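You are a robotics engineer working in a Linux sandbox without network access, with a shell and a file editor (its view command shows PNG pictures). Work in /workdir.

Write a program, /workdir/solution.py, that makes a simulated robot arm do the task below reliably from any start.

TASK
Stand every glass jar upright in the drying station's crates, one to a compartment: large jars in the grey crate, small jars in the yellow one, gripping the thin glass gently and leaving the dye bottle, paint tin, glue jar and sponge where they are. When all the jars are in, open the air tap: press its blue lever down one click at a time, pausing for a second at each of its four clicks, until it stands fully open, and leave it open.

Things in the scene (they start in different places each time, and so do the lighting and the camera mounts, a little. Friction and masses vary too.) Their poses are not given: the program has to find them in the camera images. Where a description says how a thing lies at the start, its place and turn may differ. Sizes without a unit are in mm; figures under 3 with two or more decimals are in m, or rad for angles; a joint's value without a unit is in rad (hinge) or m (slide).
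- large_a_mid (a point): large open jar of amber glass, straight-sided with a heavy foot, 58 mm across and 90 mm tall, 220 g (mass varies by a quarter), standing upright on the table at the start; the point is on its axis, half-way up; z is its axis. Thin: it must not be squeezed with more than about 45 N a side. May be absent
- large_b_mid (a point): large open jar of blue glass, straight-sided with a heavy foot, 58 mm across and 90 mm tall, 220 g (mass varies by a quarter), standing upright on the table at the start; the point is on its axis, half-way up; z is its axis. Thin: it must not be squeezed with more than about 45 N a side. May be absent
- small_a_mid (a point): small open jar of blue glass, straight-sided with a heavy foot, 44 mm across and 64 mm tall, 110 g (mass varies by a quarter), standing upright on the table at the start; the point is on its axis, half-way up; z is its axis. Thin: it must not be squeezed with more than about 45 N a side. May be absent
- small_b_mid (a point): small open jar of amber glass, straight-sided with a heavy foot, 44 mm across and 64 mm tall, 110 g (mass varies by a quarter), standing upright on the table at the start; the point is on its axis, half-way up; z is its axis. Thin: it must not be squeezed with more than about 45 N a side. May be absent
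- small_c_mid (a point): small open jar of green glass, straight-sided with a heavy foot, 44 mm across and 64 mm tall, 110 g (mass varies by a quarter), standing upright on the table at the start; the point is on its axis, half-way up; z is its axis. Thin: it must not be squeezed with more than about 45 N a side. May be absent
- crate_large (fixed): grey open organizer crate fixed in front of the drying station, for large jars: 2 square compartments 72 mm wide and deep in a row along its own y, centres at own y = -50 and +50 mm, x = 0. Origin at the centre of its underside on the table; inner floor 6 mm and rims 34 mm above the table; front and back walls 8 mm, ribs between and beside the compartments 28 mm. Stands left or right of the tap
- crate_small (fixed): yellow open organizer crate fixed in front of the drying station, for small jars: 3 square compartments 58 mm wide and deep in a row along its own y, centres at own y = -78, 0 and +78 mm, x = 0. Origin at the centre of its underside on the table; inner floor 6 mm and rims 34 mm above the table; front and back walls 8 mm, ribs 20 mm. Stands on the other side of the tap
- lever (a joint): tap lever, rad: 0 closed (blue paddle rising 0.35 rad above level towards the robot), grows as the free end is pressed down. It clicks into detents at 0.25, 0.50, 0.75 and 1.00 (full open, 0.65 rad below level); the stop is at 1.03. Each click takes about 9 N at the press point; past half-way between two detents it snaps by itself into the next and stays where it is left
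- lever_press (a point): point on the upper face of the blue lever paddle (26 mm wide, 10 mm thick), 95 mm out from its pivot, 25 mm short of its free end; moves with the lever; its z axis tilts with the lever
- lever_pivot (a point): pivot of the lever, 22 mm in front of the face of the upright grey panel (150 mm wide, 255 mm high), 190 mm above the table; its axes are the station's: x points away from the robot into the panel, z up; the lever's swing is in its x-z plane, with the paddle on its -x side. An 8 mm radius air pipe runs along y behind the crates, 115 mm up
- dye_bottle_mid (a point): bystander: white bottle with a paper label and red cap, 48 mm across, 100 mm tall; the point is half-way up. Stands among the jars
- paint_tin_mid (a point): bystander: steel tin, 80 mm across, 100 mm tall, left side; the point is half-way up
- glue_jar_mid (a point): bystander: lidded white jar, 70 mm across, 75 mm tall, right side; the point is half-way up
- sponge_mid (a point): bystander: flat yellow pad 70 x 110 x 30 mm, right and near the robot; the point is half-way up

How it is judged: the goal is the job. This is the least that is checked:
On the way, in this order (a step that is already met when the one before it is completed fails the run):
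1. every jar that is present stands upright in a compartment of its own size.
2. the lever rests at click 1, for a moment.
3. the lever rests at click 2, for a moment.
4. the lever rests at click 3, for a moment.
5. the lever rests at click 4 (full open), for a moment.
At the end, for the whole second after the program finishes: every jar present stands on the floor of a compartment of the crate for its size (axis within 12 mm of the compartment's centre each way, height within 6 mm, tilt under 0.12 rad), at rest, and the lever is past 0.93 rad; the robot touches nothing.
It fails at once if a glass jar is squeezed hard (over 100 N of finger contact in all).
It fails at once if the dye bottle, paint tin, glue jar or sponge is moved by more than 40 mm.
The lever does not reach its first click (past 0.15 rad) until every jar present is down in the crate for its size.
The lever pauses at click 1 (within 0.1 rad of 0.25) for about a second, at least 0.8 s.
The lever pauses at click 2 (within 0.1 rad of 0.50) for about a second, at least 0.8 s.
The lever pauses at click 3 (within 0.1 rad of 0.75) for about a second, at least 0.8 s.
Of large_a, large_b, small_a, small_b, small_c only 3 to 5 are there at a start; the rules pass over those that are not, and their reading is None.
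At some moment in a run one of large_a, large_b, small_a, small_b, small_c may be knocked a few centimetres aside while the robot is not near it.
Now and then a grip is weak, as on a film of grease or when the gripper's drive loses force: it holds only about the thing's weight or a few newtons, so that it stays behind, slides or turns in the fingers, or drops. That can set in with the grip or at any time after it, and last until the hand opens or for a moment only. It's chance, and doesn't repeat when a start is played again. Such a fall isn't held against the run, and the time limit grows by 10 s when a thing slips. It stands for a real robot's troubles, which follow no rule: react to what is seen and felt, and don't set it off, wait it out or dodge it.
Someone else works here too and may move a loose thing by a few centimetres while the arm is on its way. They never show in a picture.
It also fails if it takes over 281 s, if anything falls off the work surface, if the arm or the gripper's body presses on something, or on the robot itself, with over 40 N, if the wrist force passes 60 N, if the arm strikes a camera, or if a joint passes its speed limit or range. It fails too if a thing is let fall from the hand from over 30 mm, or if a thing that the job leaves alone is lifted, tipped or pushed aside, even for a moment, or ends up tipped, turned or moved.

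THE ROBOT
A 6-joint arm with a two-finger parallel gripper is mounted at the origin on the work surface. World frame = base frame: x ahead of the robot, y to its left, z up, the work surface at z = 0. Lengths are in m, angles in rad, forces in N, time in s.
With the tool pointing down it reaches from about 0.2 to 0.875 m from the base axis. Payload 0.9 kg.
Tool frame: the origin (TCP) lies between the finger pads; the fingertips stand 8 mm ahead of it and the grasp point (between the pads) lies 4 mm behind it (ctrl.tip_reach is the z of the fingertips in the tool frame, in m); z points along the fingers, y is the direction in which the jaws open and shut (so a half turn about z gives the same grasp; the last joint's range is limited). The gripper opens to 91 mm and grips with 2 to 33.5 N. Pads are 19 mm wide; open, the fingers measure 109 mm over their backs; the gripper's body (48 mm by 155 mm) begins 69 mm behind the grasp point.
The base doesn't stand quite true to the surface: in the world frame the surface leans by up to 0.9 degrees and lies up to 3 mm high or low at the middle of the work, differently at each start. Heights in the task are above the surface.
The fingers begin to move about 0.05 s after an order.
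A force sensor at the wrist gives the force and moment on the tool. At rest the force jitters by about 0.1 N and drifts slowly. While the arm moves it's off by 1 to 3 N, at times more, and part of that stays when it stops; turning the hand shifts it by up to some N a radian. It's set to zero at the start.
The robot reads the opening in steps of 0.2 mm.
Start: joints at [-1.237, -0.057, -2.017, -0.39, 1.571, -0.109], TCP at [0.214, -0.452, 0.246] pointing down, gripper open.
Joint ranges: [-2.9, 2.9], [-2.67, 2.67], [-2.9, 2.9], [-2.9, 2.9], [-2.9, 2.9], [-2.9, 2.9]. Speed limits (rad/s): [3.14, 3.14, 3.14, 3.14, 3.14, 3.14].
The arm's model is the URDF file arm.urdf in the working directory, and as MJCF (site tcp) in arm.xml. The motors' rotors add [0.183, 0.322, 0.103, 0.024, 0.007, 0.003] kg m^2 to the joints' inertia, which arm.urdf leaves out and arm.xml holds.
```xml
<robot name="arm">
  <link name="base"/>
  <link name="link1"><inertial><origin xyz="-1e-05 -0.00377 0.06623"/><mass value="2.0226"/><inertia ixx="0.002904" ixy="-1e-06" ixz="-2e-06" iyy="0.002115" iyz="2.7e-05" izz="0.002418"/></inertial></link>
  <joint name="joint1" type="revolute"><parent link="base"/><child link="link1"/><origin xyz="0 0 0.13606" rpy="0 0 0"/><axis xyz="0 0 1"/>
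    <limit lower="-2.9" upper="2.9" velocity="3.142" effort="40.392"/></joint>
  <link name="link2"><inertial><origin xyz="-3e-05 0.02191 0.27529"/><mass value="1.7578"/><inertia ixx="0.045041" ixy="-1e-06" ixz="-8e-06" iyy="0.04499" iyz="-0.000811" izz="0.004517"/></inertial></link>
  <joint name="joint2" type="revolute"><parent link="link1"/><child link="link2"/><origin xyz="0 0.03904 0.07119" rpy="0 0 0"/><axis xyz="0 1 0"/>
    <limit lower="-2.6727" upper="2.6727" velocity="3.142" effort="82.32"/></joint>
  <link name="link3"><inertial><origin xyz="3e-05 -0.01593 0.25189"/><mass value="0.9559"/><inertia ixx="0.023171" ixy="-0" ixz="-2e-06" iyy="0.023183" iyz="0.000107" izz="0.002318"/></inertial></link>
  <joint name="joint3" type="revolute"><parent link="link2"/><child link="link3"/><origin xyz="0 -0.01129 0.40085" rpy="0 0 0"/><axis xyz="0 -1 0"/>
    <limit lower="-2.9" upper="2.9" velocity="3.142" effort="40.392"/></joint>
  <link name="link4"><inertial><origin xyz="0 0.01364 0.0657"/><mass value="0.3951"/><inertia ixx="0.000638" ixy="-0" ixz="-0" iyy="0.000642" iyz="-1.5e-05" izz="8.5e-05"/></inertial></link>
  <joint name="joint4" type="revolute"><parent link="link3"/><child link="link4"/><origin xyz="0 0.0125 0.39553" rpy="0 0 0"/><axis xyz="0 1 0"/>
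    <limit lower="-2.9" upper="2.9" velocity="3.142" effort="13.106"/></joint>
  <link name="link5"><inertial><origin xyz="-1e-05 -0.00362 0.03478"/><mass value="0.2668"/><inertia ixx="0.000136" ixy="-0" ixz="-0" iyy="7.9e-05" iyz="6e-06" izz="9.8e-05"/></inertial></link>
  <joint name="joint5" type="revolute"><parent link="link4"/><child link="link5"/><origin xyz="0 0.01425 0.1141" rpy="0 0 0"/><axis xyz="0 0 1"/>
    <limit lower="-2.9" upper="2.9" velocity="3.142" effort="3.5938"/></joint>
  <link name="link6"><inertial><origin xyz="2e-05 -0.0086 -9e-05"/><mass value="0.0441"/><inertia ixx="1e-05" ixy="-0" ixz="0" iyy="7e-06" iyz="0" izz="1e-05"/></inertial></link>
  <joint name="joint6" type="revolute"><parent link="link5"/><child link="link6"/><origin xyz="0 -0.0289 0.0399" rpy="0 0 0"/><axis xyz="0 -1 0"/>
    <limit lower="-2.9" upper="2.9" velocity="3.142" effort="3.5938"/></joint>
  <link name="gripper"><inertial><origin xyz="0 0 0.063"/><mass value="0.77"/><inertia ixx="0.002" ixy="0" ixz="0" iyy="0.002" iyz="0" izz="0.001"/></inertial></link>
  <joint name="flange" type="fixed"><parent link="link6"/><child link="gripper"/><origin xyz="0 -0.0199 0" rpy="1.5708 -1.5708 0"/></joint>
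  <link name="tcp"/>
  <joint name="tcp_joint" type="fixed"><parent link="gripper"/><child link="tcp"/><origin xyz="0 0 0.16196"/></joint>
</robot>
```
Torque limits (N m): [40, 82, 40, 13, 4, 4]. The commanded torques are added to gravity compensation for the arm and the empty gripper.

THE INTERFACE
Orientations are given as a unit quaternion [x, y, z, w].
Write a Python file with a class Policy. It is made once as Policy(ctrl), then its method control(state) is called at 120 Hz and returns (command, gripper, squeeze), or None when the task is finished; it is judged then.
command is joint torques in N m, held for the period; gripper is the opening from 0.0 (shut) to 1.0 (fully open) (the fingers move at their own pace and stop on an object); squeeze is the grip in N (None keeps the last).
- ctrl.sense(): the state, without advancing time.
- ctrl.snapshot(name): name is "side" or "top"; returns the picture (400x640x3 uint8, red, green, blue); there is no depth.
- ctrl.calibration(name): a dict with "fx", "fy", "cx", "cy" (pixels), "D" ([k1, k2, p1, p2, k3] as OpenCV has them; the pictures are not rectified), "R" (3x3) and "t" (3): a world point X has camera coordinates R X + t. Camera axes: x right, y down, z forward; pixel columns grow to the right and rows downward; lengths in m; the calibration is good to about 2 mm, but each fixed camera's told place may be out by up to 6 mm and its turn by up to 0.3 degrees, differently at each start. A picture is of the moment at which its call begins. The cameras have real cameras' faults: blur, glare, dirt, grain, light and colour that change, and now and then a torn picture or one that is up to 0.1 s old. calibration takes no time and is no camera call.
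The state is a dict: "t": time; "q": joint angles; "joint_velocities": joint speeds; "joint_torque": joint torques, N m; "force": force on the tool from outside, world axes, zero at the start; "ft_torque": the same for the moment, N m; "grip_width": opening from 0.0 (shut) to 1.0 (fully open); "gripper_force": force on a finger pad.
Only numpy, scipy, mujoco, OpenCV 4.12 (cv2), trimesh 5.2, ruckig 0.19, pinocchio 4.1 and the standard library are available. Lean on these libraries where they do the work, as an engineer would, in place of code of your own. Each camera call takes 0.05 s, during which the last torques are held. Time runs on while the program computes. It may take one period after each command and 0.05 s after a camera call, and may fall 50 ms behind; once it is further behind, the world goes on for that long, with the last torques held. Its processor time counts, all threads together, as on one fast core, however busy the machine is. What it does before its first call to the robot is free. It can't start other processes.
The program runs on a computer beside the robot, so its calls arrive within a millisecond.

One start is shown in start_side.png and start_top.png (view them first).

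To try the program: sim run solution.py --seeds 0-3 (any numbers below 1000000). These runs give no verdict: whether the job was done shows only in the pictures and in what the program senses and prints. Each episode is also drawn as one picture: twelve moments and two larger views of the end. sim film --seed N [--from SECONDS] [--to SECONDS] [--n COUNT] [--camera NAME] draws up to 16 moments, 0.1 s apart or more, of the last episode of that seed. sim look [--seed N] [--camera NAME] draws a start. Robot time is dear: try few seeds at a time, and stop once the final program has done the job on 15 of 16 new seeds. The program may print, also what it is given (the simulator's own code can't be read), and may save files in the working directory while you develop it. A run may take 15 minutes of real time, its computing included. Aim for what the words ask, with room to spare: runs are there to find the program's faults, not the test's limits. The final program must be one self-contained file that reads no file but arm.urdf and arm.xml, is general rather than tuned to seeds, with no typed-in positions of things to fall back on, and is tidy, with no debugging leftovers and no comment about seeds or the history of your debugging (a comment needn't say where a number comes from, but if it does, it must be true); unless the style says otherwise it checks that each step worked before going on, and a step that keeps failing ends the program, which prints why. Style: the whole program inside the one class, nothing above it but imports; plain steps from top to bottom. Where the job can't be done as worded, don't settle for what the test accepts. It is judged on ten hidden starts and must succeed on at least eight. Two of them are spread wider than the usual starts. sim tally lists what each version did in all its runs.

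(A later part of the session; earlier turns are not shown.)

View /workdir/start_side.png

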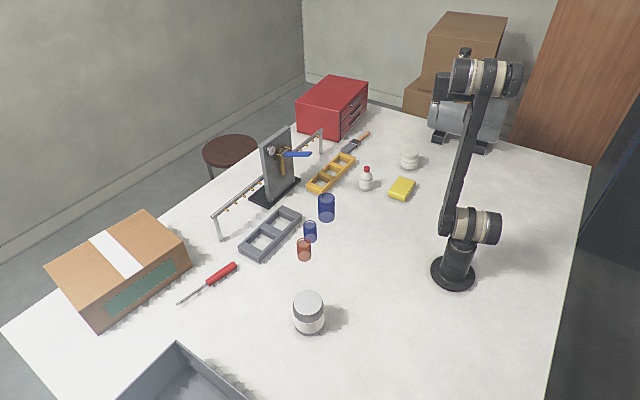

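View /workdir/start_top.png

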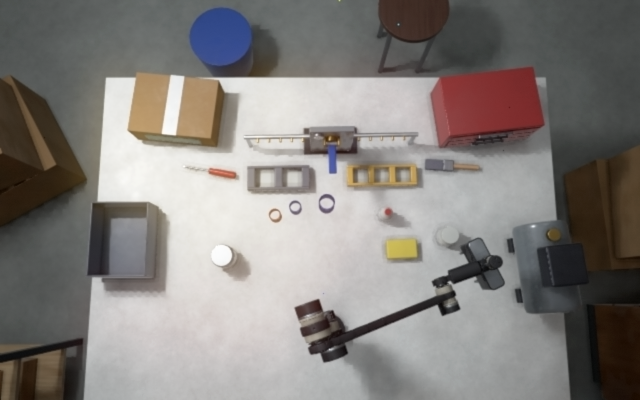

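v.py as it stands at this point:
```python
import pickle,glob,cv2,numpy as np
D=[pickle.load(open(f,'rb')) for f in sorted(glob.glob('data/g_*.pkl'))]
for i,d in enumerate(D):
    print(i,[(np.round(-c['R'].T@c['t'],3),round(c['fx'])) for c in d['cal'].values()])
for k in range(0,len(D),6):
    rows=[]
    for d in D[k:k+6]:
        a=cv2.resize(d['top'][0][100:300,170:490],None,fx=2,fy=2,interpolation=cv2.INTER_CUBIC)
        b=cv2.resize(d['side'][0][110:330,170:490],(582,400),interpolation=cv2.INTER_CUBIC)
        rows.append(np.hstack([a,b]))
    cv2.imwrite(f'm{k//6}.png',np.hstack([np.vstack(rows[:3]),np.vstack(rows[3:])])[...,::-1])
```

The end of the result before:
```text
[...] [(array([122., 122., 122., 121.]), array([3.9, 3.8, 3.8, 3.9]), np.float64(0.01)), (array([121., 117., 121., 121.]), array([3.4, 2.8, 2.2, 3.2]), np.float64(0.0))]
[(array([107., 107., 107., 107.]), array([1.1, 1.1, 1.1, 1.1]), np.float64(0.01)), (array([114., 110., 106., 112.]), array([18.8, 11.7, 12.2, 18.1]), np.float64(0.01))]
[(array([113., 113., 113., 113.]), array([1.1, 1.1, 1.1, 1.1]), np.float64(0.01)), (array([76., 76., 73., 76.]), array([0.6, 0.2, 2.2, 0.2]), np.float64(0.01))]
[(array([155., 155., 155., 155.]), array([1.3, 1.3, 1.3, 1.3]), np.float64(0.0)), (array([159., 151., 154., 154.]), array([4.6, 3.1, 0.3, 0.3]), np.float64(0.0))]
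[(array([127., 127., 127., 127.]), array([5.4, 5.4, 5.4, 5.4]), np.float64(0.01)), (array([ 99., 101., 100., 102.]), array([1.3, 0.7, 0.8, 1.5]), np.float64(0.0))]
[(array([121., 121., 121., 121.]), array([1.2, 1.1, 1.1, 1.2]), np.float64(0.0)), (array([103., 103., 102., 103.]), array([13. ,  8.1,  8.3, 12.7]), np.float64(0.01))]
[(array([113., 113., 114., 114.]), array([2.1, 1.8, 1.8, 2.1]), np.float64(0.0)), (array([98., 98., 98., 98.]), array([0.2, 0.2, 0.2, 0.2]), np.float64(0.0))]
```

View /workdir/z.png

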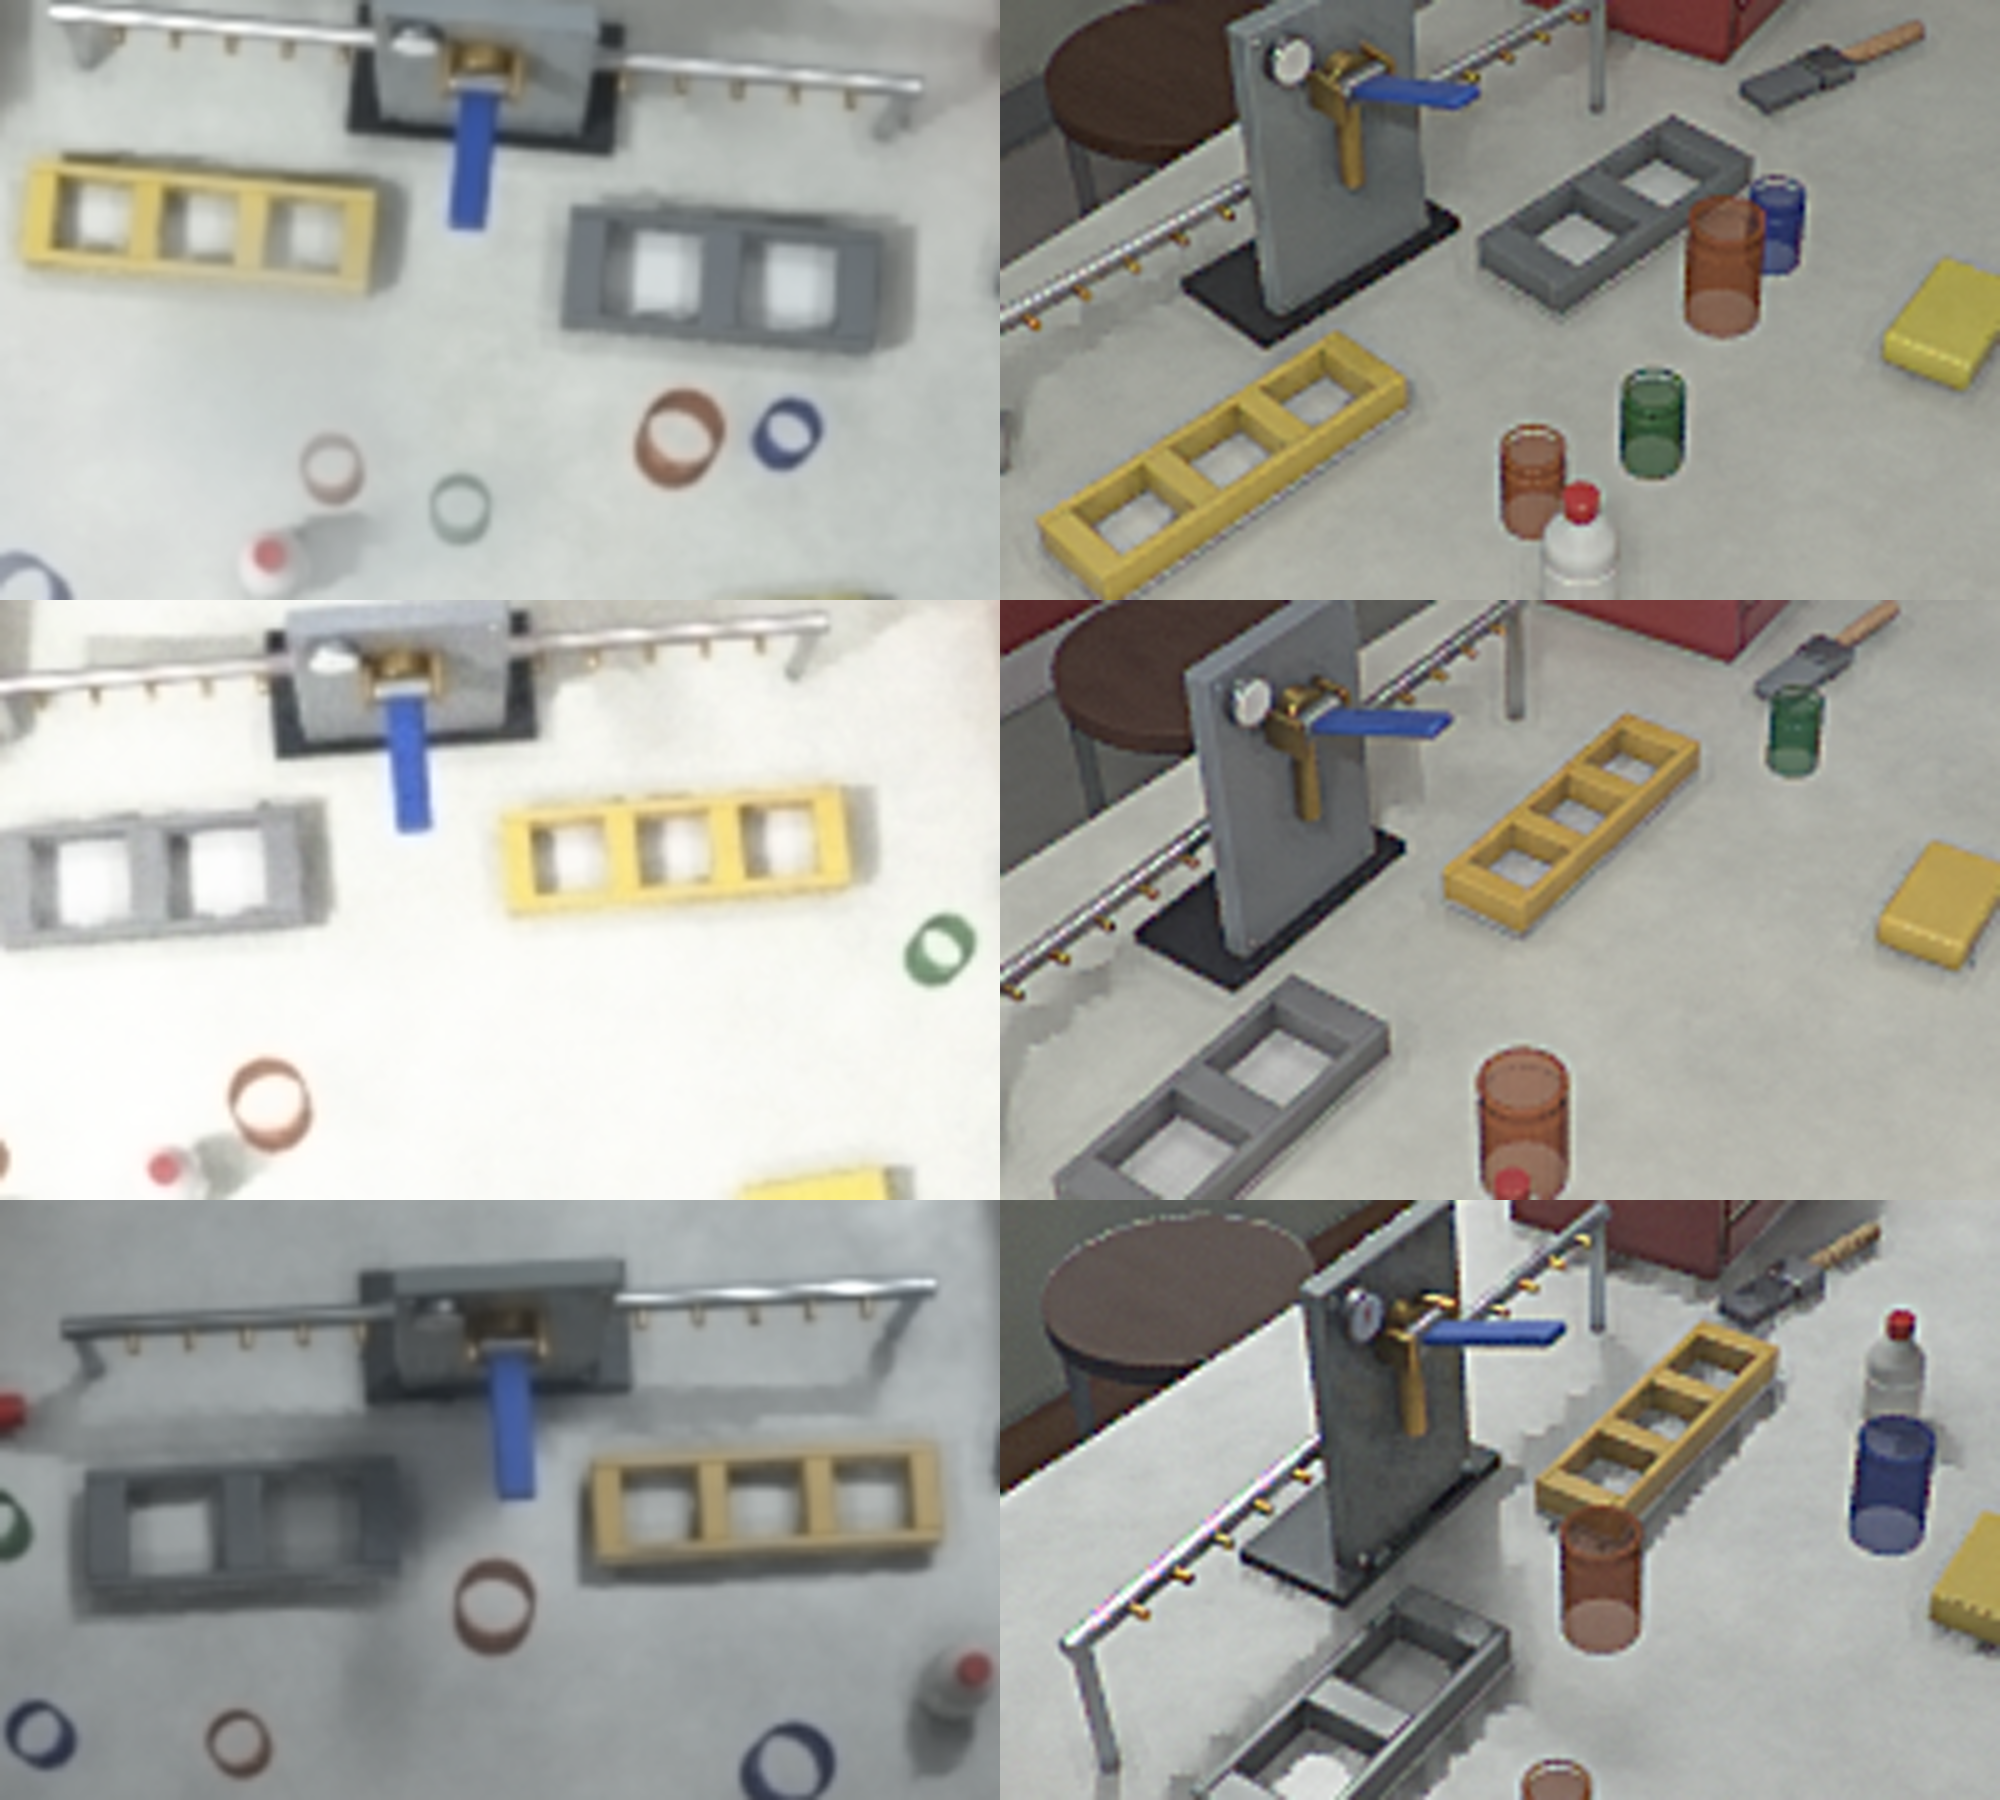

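```bash
cd /workdir; cat > vis.py <<'E'
import cv2
import numpy as np
from scipy.optimize import least_squares
from scipy.spatial.transform import Rotation
from scipy.special import expit
cv2.setNumThreads(1)
class V:
    CAMERAS=("top","side")
    BLUR={"top":0.5,"side":0.35}
    CELL=0.003
    AREA=(0.15,-0.66,0.84,0.66)
    HUES={"amber":(47,16),"blue":(-103,30),"green":(172,40),"yellow":(76,16),"red":(28,12)}
    SIZES={"large":(0.029,0.090),"small":(0.022,0.064)}
    CRATES={"large":(0.036,0.028,(-0.05,0.05)),"small":(0.029,0.020,(-0.078,0.0,0.078))}
    RIM=0.034
    def __init__(self,cal):
        self.cal=cal; self.K={};self.maps={}
        for n,c in cal.items():
            self.K[n]=np.array([[c['fx'],0,c['cx']],[0,c['fy'],c['cy']],[0,0,1]])
            self.maps[n]=cv2.initUndistortRectifyMap(self.K[n],c['D'],None,self.K[n],(640,400),cv2.CV_32FC1)
        self.set_calibration(np.zeros(15)); self.image={}; self.tint={}
    def set_calibration(self,x):
        self.table=np.eye(4); self.table[:3,:3]=Rotation.from_rotvec([x[12],x[13],0]).as_matrix(); self.table[2,3]=x[14]+.45*x[13]
        self.P={}
        for n,e in zip(self.CAMERAS,x[:12].reshape(2,6)):
            c=self.cal[n]; R=Rotation.from_rotvec(e[3:]).as_matrix()
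            self.P[n]=self.K[n]@R@np.c_[c['R'],c['t']+e[:3]]@self.table
    def project(self,cam,pts):
        h=pts@self.P[cam][:,:3].T+self.P[cam][:,3]
        return h[...,:2]/h[...,2:]
    def develop(self,cam,frames):
        im=np.sort(np.array(frames),0)[1:-1].mean(0,dtype=np.float32)
        im=cv2.remap(im,*self.maps[cam],cv2.INTER_LINEAR,borderMode=cv2.BORDER_REPLICATE)
        small=cv2.resize(im,None,fx=.25,fy=.25,interpolation=cv2.INTER_AREA).round().astype(np.uint8)
        white=cv2.resize(cv2.blur(cv2.medianBlur(small,19).astype(np.float32),(5,5)),(640,400))
        self.image[cam]=im/(white+2)
    @staticmethod
    def chroma(rgb):
        return (rgb[...,0]-rgb[...,1])*.707+1j*(rgb[...,0]+rgb[...,1]-2*rgb[...,2])*.408
    def likeness(self,rgb,colour):
        hue,spread=np.radians(self.HUES[colour]); c=self.chroma(rgb)*np.exp(-1j*hue)
        return (np.abs(c)*np.exp(-(np.angle(c)/spread)**2)).astype(np.float32)
    def plan_view(self,cam,im,z):
        x0,y0,x1,y1=self.AREA; c=self.CELL
        H=self.P[cam]@np.array([[0,c,x0],[c,0,y0],[0,0,z],[0,0,1]])
        return cv2.warpPerspective(im,H,(round((y1-y0)/c),round((x1-x0)/c)),flags=cv2.INTER_LINEAR|cv2.WARP_INVERSE_MAP,borderMode=cv2.BORDER_REPLICATE)
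    def peak(self,score):
        i=np.unravel_index(score.argmax(),score.shape)
        return self.AREA[:2]+np.array(i)*self.CELL
    def kernel_grid(self,reach):
        n=int(reach/self.CELL); return np.mgrid[-n:n+1,-n:n+1]*self.CELL
    @staticmethod
    def frame(x,y,z=0,yaw=0,pitch=0):
        c,s,cp,sp=np.cos(yaw),np.sin(yaw),np.cos(pitch),np.sin(pitch)
        return np.array([[c*cp,-s,c*sp,x],[s*cp,c,s*sp,y],[-sp,0,cp,z],[0,0,0,1]])
    @staticmethod
    def prism(T,hx,hy,r,zs,at=(0,0)):
        a=(np.arange(20)+.5)*np.pi/10 if r else (np.arange(4)+.5)*np.pi/2
        c=np.c_[np.cos(a),np.sin(a)]; xy=np.sign(c)*[hx-r,hy-r]+r*c+at
        p=np.c_[np.tile(xy,(len(zs),1)),np.repeat(zs,len(a))]
        return p@T[:3,:3].T+T[:3,3]
    def window(self,cam,pts,pad):
        uv=self.project(cam,pts)
        lo=np.clip(uv.min(0)-pad,0,[630,390]).astype(int); hi=np.clip(uv.max(0)+pad+1,lo+8,[640,400]).astype(int)
        v,u=np.mgrid[lo[1]:hi[1],lo[0]:hi[0]]
        pix=np.array([u.ravel(),v.ravel(),np.ones(u.size)],np.float32)
        def mask(p,grow=0):
            h=cv2.convexHull(self.project(cam,p).astype(np.float32))[:,0]
            e=np.roll(h,-1,0)-h; n=e[:,::-1]*np.float32([1,-1])/(np.hypot(*e.T)[:,None]+1e-9)
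            d=(np.c_[n,-(n*h).sum(1)]@pix).max(0)
            return expit((grow-d)/self.BLUR[cam]).reshape(u.shape)
        return self.image[cam][v,u],mask
    def fit(self,cams,layers,x0,extent,ignore=(),step=None,pad=6,show=None,hp=2.0,n=25):
        x0=np.array(x0,float); step=np.full(len(x0),.003) if step is None else np.array(step)
        def edges(im): return (im-cv2.GaussianBlur(im,(0,0),hp).reshape(im.shape)).reshape(-1,im.shape[2])
        views=[]
        for cam in cams:
            im,mask=self.window(cam,extent,pad); w=mask(extent,pad-1)
            for p in ignore: w=w*(1-mask(p,1.5))
            w=w.reshape(-1,1); Y=edges(im)*w
            views.append((mask,w,Y/(np.sqrt((Y**2).mean())+1e-6),np.sqrt((Y**2).mean()),im))
        out={}
        def residual(u):
            res=[]
            for cam,(mask,w,Y,gain,im) in zip(cams,views):
                A=(edges(np.dstack(layers(x0+u*step,mask)))*w).astype(float)
                c=np.linalg.solve(A.T@A+1e-3*np.eye(A.shape[1]),A.T@Y)
                r=Y-A@c; out[cam]=(1-(r**2).mean(),c*gain); res.append(r.ravel())
                if show is not None: out[cam+'_dbg']=[(a.reshape(im.shape)*30+128).clip(0,255) for a in (Y,A@c,r)]
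            return np.concatenate(res+[.3*u])
        def jac(u):
            r=residual(u); return np.array([(residual(u+.02*d)-r)/.02 for d in np.eye(len(u))]).T
        u=np.zeros(len(x0))
        for _ in range(n):
            r=residual(u); w=1/(1+r**2)
            J=np.array([(residual(u+.02*d)-r)/.02 for d in np.eye(len(u))])
            du=-np.linalg.solve((J*w)@J.T,(J*w)@r)*1.3; u+=du/max(1,abs(du).max())
            if abs(du).max()<.02: break
        residual(u)
        if show is not None: show+= [np.vstack(out[c+'_dbg']) for c in cams]
        return x0+u*step,out
    def crate_layers(self,size,T,mask,shadow):
        h,rib,ys=self.CRATES[size]; hx,hy=h+.008,ys[-1]+h+rib
        top=self.prism(T,hx,hy,0,[self.RIM]); foot=self.prism(T,hx,hy,0,[0]); off=np.r_[shadow,-self.RIM]
        whole=mask(np.r_[top,foot]); rim=mask(top); holes=floor=lit=0
        for y in ys:
            o=self.prism(T,h,h,0,[self.RIM],(0,y)); m=mask(o); f=np.minimum(m,mask(o-[0,0,self.RIM]))
            holes=holes+m; floor=floor+f; lit=lit+np.minimum(f,mask(o+off))
        return [rim-holes,whole-rim,holes-floor,floor-lit,lit,np.maximum(mask(np.r_[foot,top+off])-whole,0)]
    def find_crate(self,size):
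        h,rib,ys=self.CRATES[size]; hx,hy=h+.008,ys[-1]+h+rib
        im=self.image['top']
        e=self.likeness(im,'yellow') if size=='small' else (1-im.max(2)).clip(-.1,.6)
        e=self.plan_view('top',e,self.RIM); e=e-cv2.GaussianBlur(e,(0,0),5)
        gx,gy=self.kernel_grid(.16); best=(-1,)
        for yaw in np.arange(-.36,.37,.06):
            x,y=gx*np.cos(yaw)+gy*np.sin(yaw),gy*np.cos(yaw)-gx*np.sin(yaw)
            k=(abs(x)<hx)&(abs(y)<hy)&~((abs(x)<h)&(abs(y[...,None]-ys).min(2)<h))
            k=k.astype(np.float32); k-=cv2.GaussianBlur(k,(0,0),5)
            s=cv2.filter2D(e,-1,k)/np.sqrt((k**2).sum()*(cv2.boxFilter(e*e,-1,(100,40),normalize=False)+1))
            if s.max()>best[0]: best=(s.max(),np.r_[self.peak(s),yaw])
        return best
    def fit_crate(self,cam,size,pose,show=None):
        h,rib,ys=self.CRATES[size]
        ext=self.prism(self.frame(*pose[:2],0,pose[2]),h+.008,ys[-1]+h+rib,0,[0,self.RIM])
        L=lambda x,m:self.crate_layers(size,self.frame(*x[:2],0,x[2]),m,x[3:])
        starts=[np.r_[pose,.015*np.cos(a),.015*np.sin(a)] for a in np.arange(6)*np.pi/3+.5]
        x0=max(starts,key=lambda x:self.fit([cam],L,x,ext,n=0)[1][cam][0])
        return self.fit([cam],L,x0,ext,step=[.003,.003,.03,.008,.008],show=show)
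    def paddle(self,pose,angle,z=(-.005,.005),start=.012):
        return self.prism(self.frame(*pose[:2],.19,pose[2],.35-angle),(.12-start)/2,.013,0,z,(-(.12+start)/2,0))
    def find_lever(self):
        e=self.plan_view('top',self.likeness(self.image['top'],'blue'),.215)
        gx,gy=self.kernel_grid(.07)
        k=((abs(gx)<.05)&(abs(gy)<.013)).astype(np.float32); k-=cv2.GaussianBlur(k,(0,0),5)
        return self.peak(cv2.filter2D(e,-1,k))
def sheet(ims,fn,cols,f=4):
    H=max(i.shape[0] for i in ims);W=max(i.shape[1] for i in ims)
    T=[np.pad(i,((0,H-i.shape[0]+1),(0,W-i.shape[1]+1),(0,0))) for i in ims]; T+=[T[0]*0]*(-len(T)%cols)
    cv2.imwrite(fn,cv2.resize(np.vstack([np.hstack(T[i:i+cols]) for i in range(0,len(T),cols)]).astype(np.uint8),None,fx=f,fy=f,interpolation=cv2.INTER_NEAREST)[...,::-1])
E
cat > t1.py <<'E'
import pickle,glob,time
from vis import *
np.set_printoptions(precision=1,suppress=True,linewidth=200)
D=[pickle.load(open(f,'rb')) for f in sorted(glob.glob('data/g_*.pkl'))]
show=[];sl=[]
for i,d in enumerate(D):
    v=V(d['cal']); t=time.time()
    for n in v.CAMERAS: v.develop(n,d[n])
    a=v.find_crate('small'); b=v.find_crate('large'); l=v.find_lever()
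    o=[]
    for cam in v.CAMERAS:
        A,qa=v.fit_crate(cam,'small',a[1]); B,qb=v.fit_crate(cam,'large',b[1],show if i%2 else None)
        l0=np.r_[l+.06*np.array([np.cos(A[2]),np.sin(A[2])]),A[2]]
        L,ql=v.fit([cam],lambda x,m:[m(v.paddle([*x[:2],A[2]],0,start=x[2])),m(v.paddle([*x[:2],A[2]],0,[.005],x[2]))],[*l0[:2],.015],v.paddle(l0,0),show=sl if i<8 else None)
        R=v.frame(0,0,0,A[2])[:2,:2]
        o+=[np.r_[(B[:2]-A[:2])@R,B[2]-A[2],(L[:2]-A[:2])@R,L[2]]*1000,np.array([qa[cam][0],qb[cam][0],ql[cam][0]])*10]
    print(i,'%.2f %.2f'%(a[0],b[0]),A[:3]*1000,*o,round(time.time()-t,2))
sheet(show,'z.png',8,2);sheet(sl,'z2.png',8,4)
E
export OMP_NUM_THREADS=1 OPENBLAS_NUM_THREADS=1; python t1.py
```

View /workdir/z.png

```text
0 0.66 0.42 [640.8 208.5 -95.7] [  -1.8 -408.7    5.    73.6 -201.9    6.7] [7.5 4.1 4.3] [  -2.2 -404.5  -12.7   79.2 -197.6    2.6] [3.5 3.1 1.2] 0.57
1 0.68 0.54 [561.3 173.  -83.8] [  -5.1 -387.6    2.1   73.8 -198.9    5.3] [7.8 7.7 2.5] [  -5.7 -382.8    7.3   79.8 -196.6   16.8] [3.8 4.9 1.1] 0.76
2 0.72 0.40 [596.8 201.6  14.2] [  68.5  259.4  -98.3   88.4 -193.2   12.6] [7.5 3.1 2.6] [  68.5  250.1 -118.9   87.2 -190.6   21.2] [5.  1.4 1.9] 0.75
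3 0.67 0.46 [641.9 190.1 -84.4] [   9.5 -381.    13.9  136.1  340.7   11.3] [5.5 4.7 0.9] [   3.8 -381.5   12.9  133.9  333.     6.9] [2.8 4.1 0.1] 0.77
4 0.68 0.38 [578.3 207.7  94.6] [   6.5 -407.    -4.6   84.8 -192.7   10.2] [8.  3.  4.7] [   2.4 -389.8    4.    76.7 -181.4    4. ] [4.4 4.5 2.1] 0.51
5 0.72 0.55 [ 564.1 -187.2  -46.4] [  1.6 349.7   8.4  90.9 180.7  13.9] [7.2 4.6 4.4] [  7.7 343.3   4.6  91.7 179.1  16.6] [4.9 3.6 1.2] 0.66
6 0.71 0.44 [ 567.1 -200.1  -31.1] [  6.8 392.3 -15.2  84.2 198.7  15.9] [5.7 5.3 3.4] [  7.  393.4   8.8  71.7 204.8   2.1] [3.3 4.5 2.9] 0.69
7 0.68 0.37 [572.  121.6 -57.7] [ -12.5 -382.3   -1.8   82.2 -188.3   21.5] [6.9 4.7 3.6] [   3.8 -380.3    0.7   83.5 -186.3   27.9] [5.2 3.9 1.8] 0.58
8 0.68 0.43 [ 573.1 -170.    63.7] [ 25.8 401.6   3.  358.2 675.2  18.1] [6.9 6.7 2.7] [ 31.7 411.4  -3.2 364.4 676.9  14.3] [4.8 1.  0.1] 0.56
9 0.67 0.61 [ 627.1 -132.1   73.4] [  4.8 367.9   4.1  86.9 193.4   8.2] [6.4 3.9 3.8] [ 21.7 369.   -6.3 107.  177.5  16.2] [3.2 1.6 0.4] 0.57
10 0.69 0.61 [614.9 223.5 -52.4] [   1.4 -350.4   -2.3   83.2 -186.3   12.8] [7.  7.  3.4] [   1.1 -351.7   -6.2   85.8 -189.5   14.8] [6.  1.3 1.5] 0.59
11 0.65 0.43 [ 605.2 -211.6  -86.9] [-10.7 390.    7.   73.6 192.3  12.6] [7.1 6.7 3.9] [-15.2 388.4 -59.1  63.9 197.3   6.7] [3.6 1.4 2.2] 0.63
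12 0.66 0.40 [643.2 176.4 -70.6] [  14.1 -389.9    8.5   81.3 -189.3    9.9] [7.9 6.6 4.4] [   4.3 -395.1   -5.7   85.3 -184.1   21. ] [3.6 3.1 1.6] 0.54
13 0.67 0.55 [619.  183.7 -44.5] [  12.2 -407.3    0.1   84.5 -201.5    6.5] [7.2 7.3 4.5] [  15.5 -408.6   -4.4   91.3 -194.8   18.8] [5.2 2.8 1.2] 0.49
14 0.66 0.44 [ 598.6 -185.6  -98.3] [  2.5 373.4  -2.8  77.6 182.9   4. ] [8.  6.4 2. ] [  3.1 366.9   3.8  82.9 183.3   4.8] [4.6 3.4 0.7] 0.45
15 0.67 0.41 [ 581.2 -208.1   83.4] [104.9   7.4  -2.4  83.3 193.2   9.6] [7.8 3.9 2.8] [104.1  10.   -1.   71.8 202.6  40.8] [5.4 0.3 2.4] 0.5
16 0.70 0.60 [653.  213.2 -21.4] [ -16.  -352.5   -2.    75.5 -182.5    3.8] [7.5 4.8 3.9] [ -26.5 -350.8   29.    70.  -179.9    1.2] [4.9 1.  2. ] 0.58
17 0.69 0.51 [ 613.6 -205.9  -51.9] [ -5.6 371.1   4.4  74.  195.6   6.6] [7.2 6.8 4.5] [  0.2 363.5  23.3  78.3 177.7   5.6] [0.7 4.7 1.9] 0.66
18 0.73 0.41 [ 638.5 -233.2   14.9] [  9.5 394.8   0.6  74.6 196.5   8. ] [7.8 8.  4.5] [ -0.7 385.   14.1  66.3 204.9   5.8] [3.9 4.1 1.9] 0.61
19 0.68 0.56 [ 613.4 -139.6  -90.1] [  0.7 398.8   0.4  78.3 184.5   4.6] [8. 7. 4.] [  1.4 408.6   7.8  72.  189.1  -4.7] [5.5 1.6 1.5] 0.67
20 0.66 0.38 [ 614.  -159.2  -83.8] [ 31.5 391.9  -0.3  78.7 196.7  10. ] [4.5 6.4 3.4] [ 18.6 389.3  -4.2  82.9 197.1  16.3] [4.2 3.1 2.5] 0.45
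21 0.67 0.43 [ 597.7 -150.4  -74.6] [102.8 475.4  18.1  71.6 189.    2.7] [6.8 2.4 0.9] [126.6 482.3 -33.   81.3 197.7  21.7] [3.  0.1 1.1] 0.58
22 0.69 0.36 [ 603.7 -212.4   33.6] [-12.9 376.5 -14.   83.9 191.3   3.8] [5.  2.9 2. ] [  6.3 376.3   9.8  92.5 193.6  20.9] [3.6 1.4 1.4] 0.49
23 0.66 0.41 [646.3 235.4 -68.6] [ 108.3 -388.    -8.1   78.8 -197.1   16.7] [6.  3.5 2. ] [ 114.  -399.2   -1.8   80.4 -194.2   12.6] [5.7 0.7 1.5] 0.66
```

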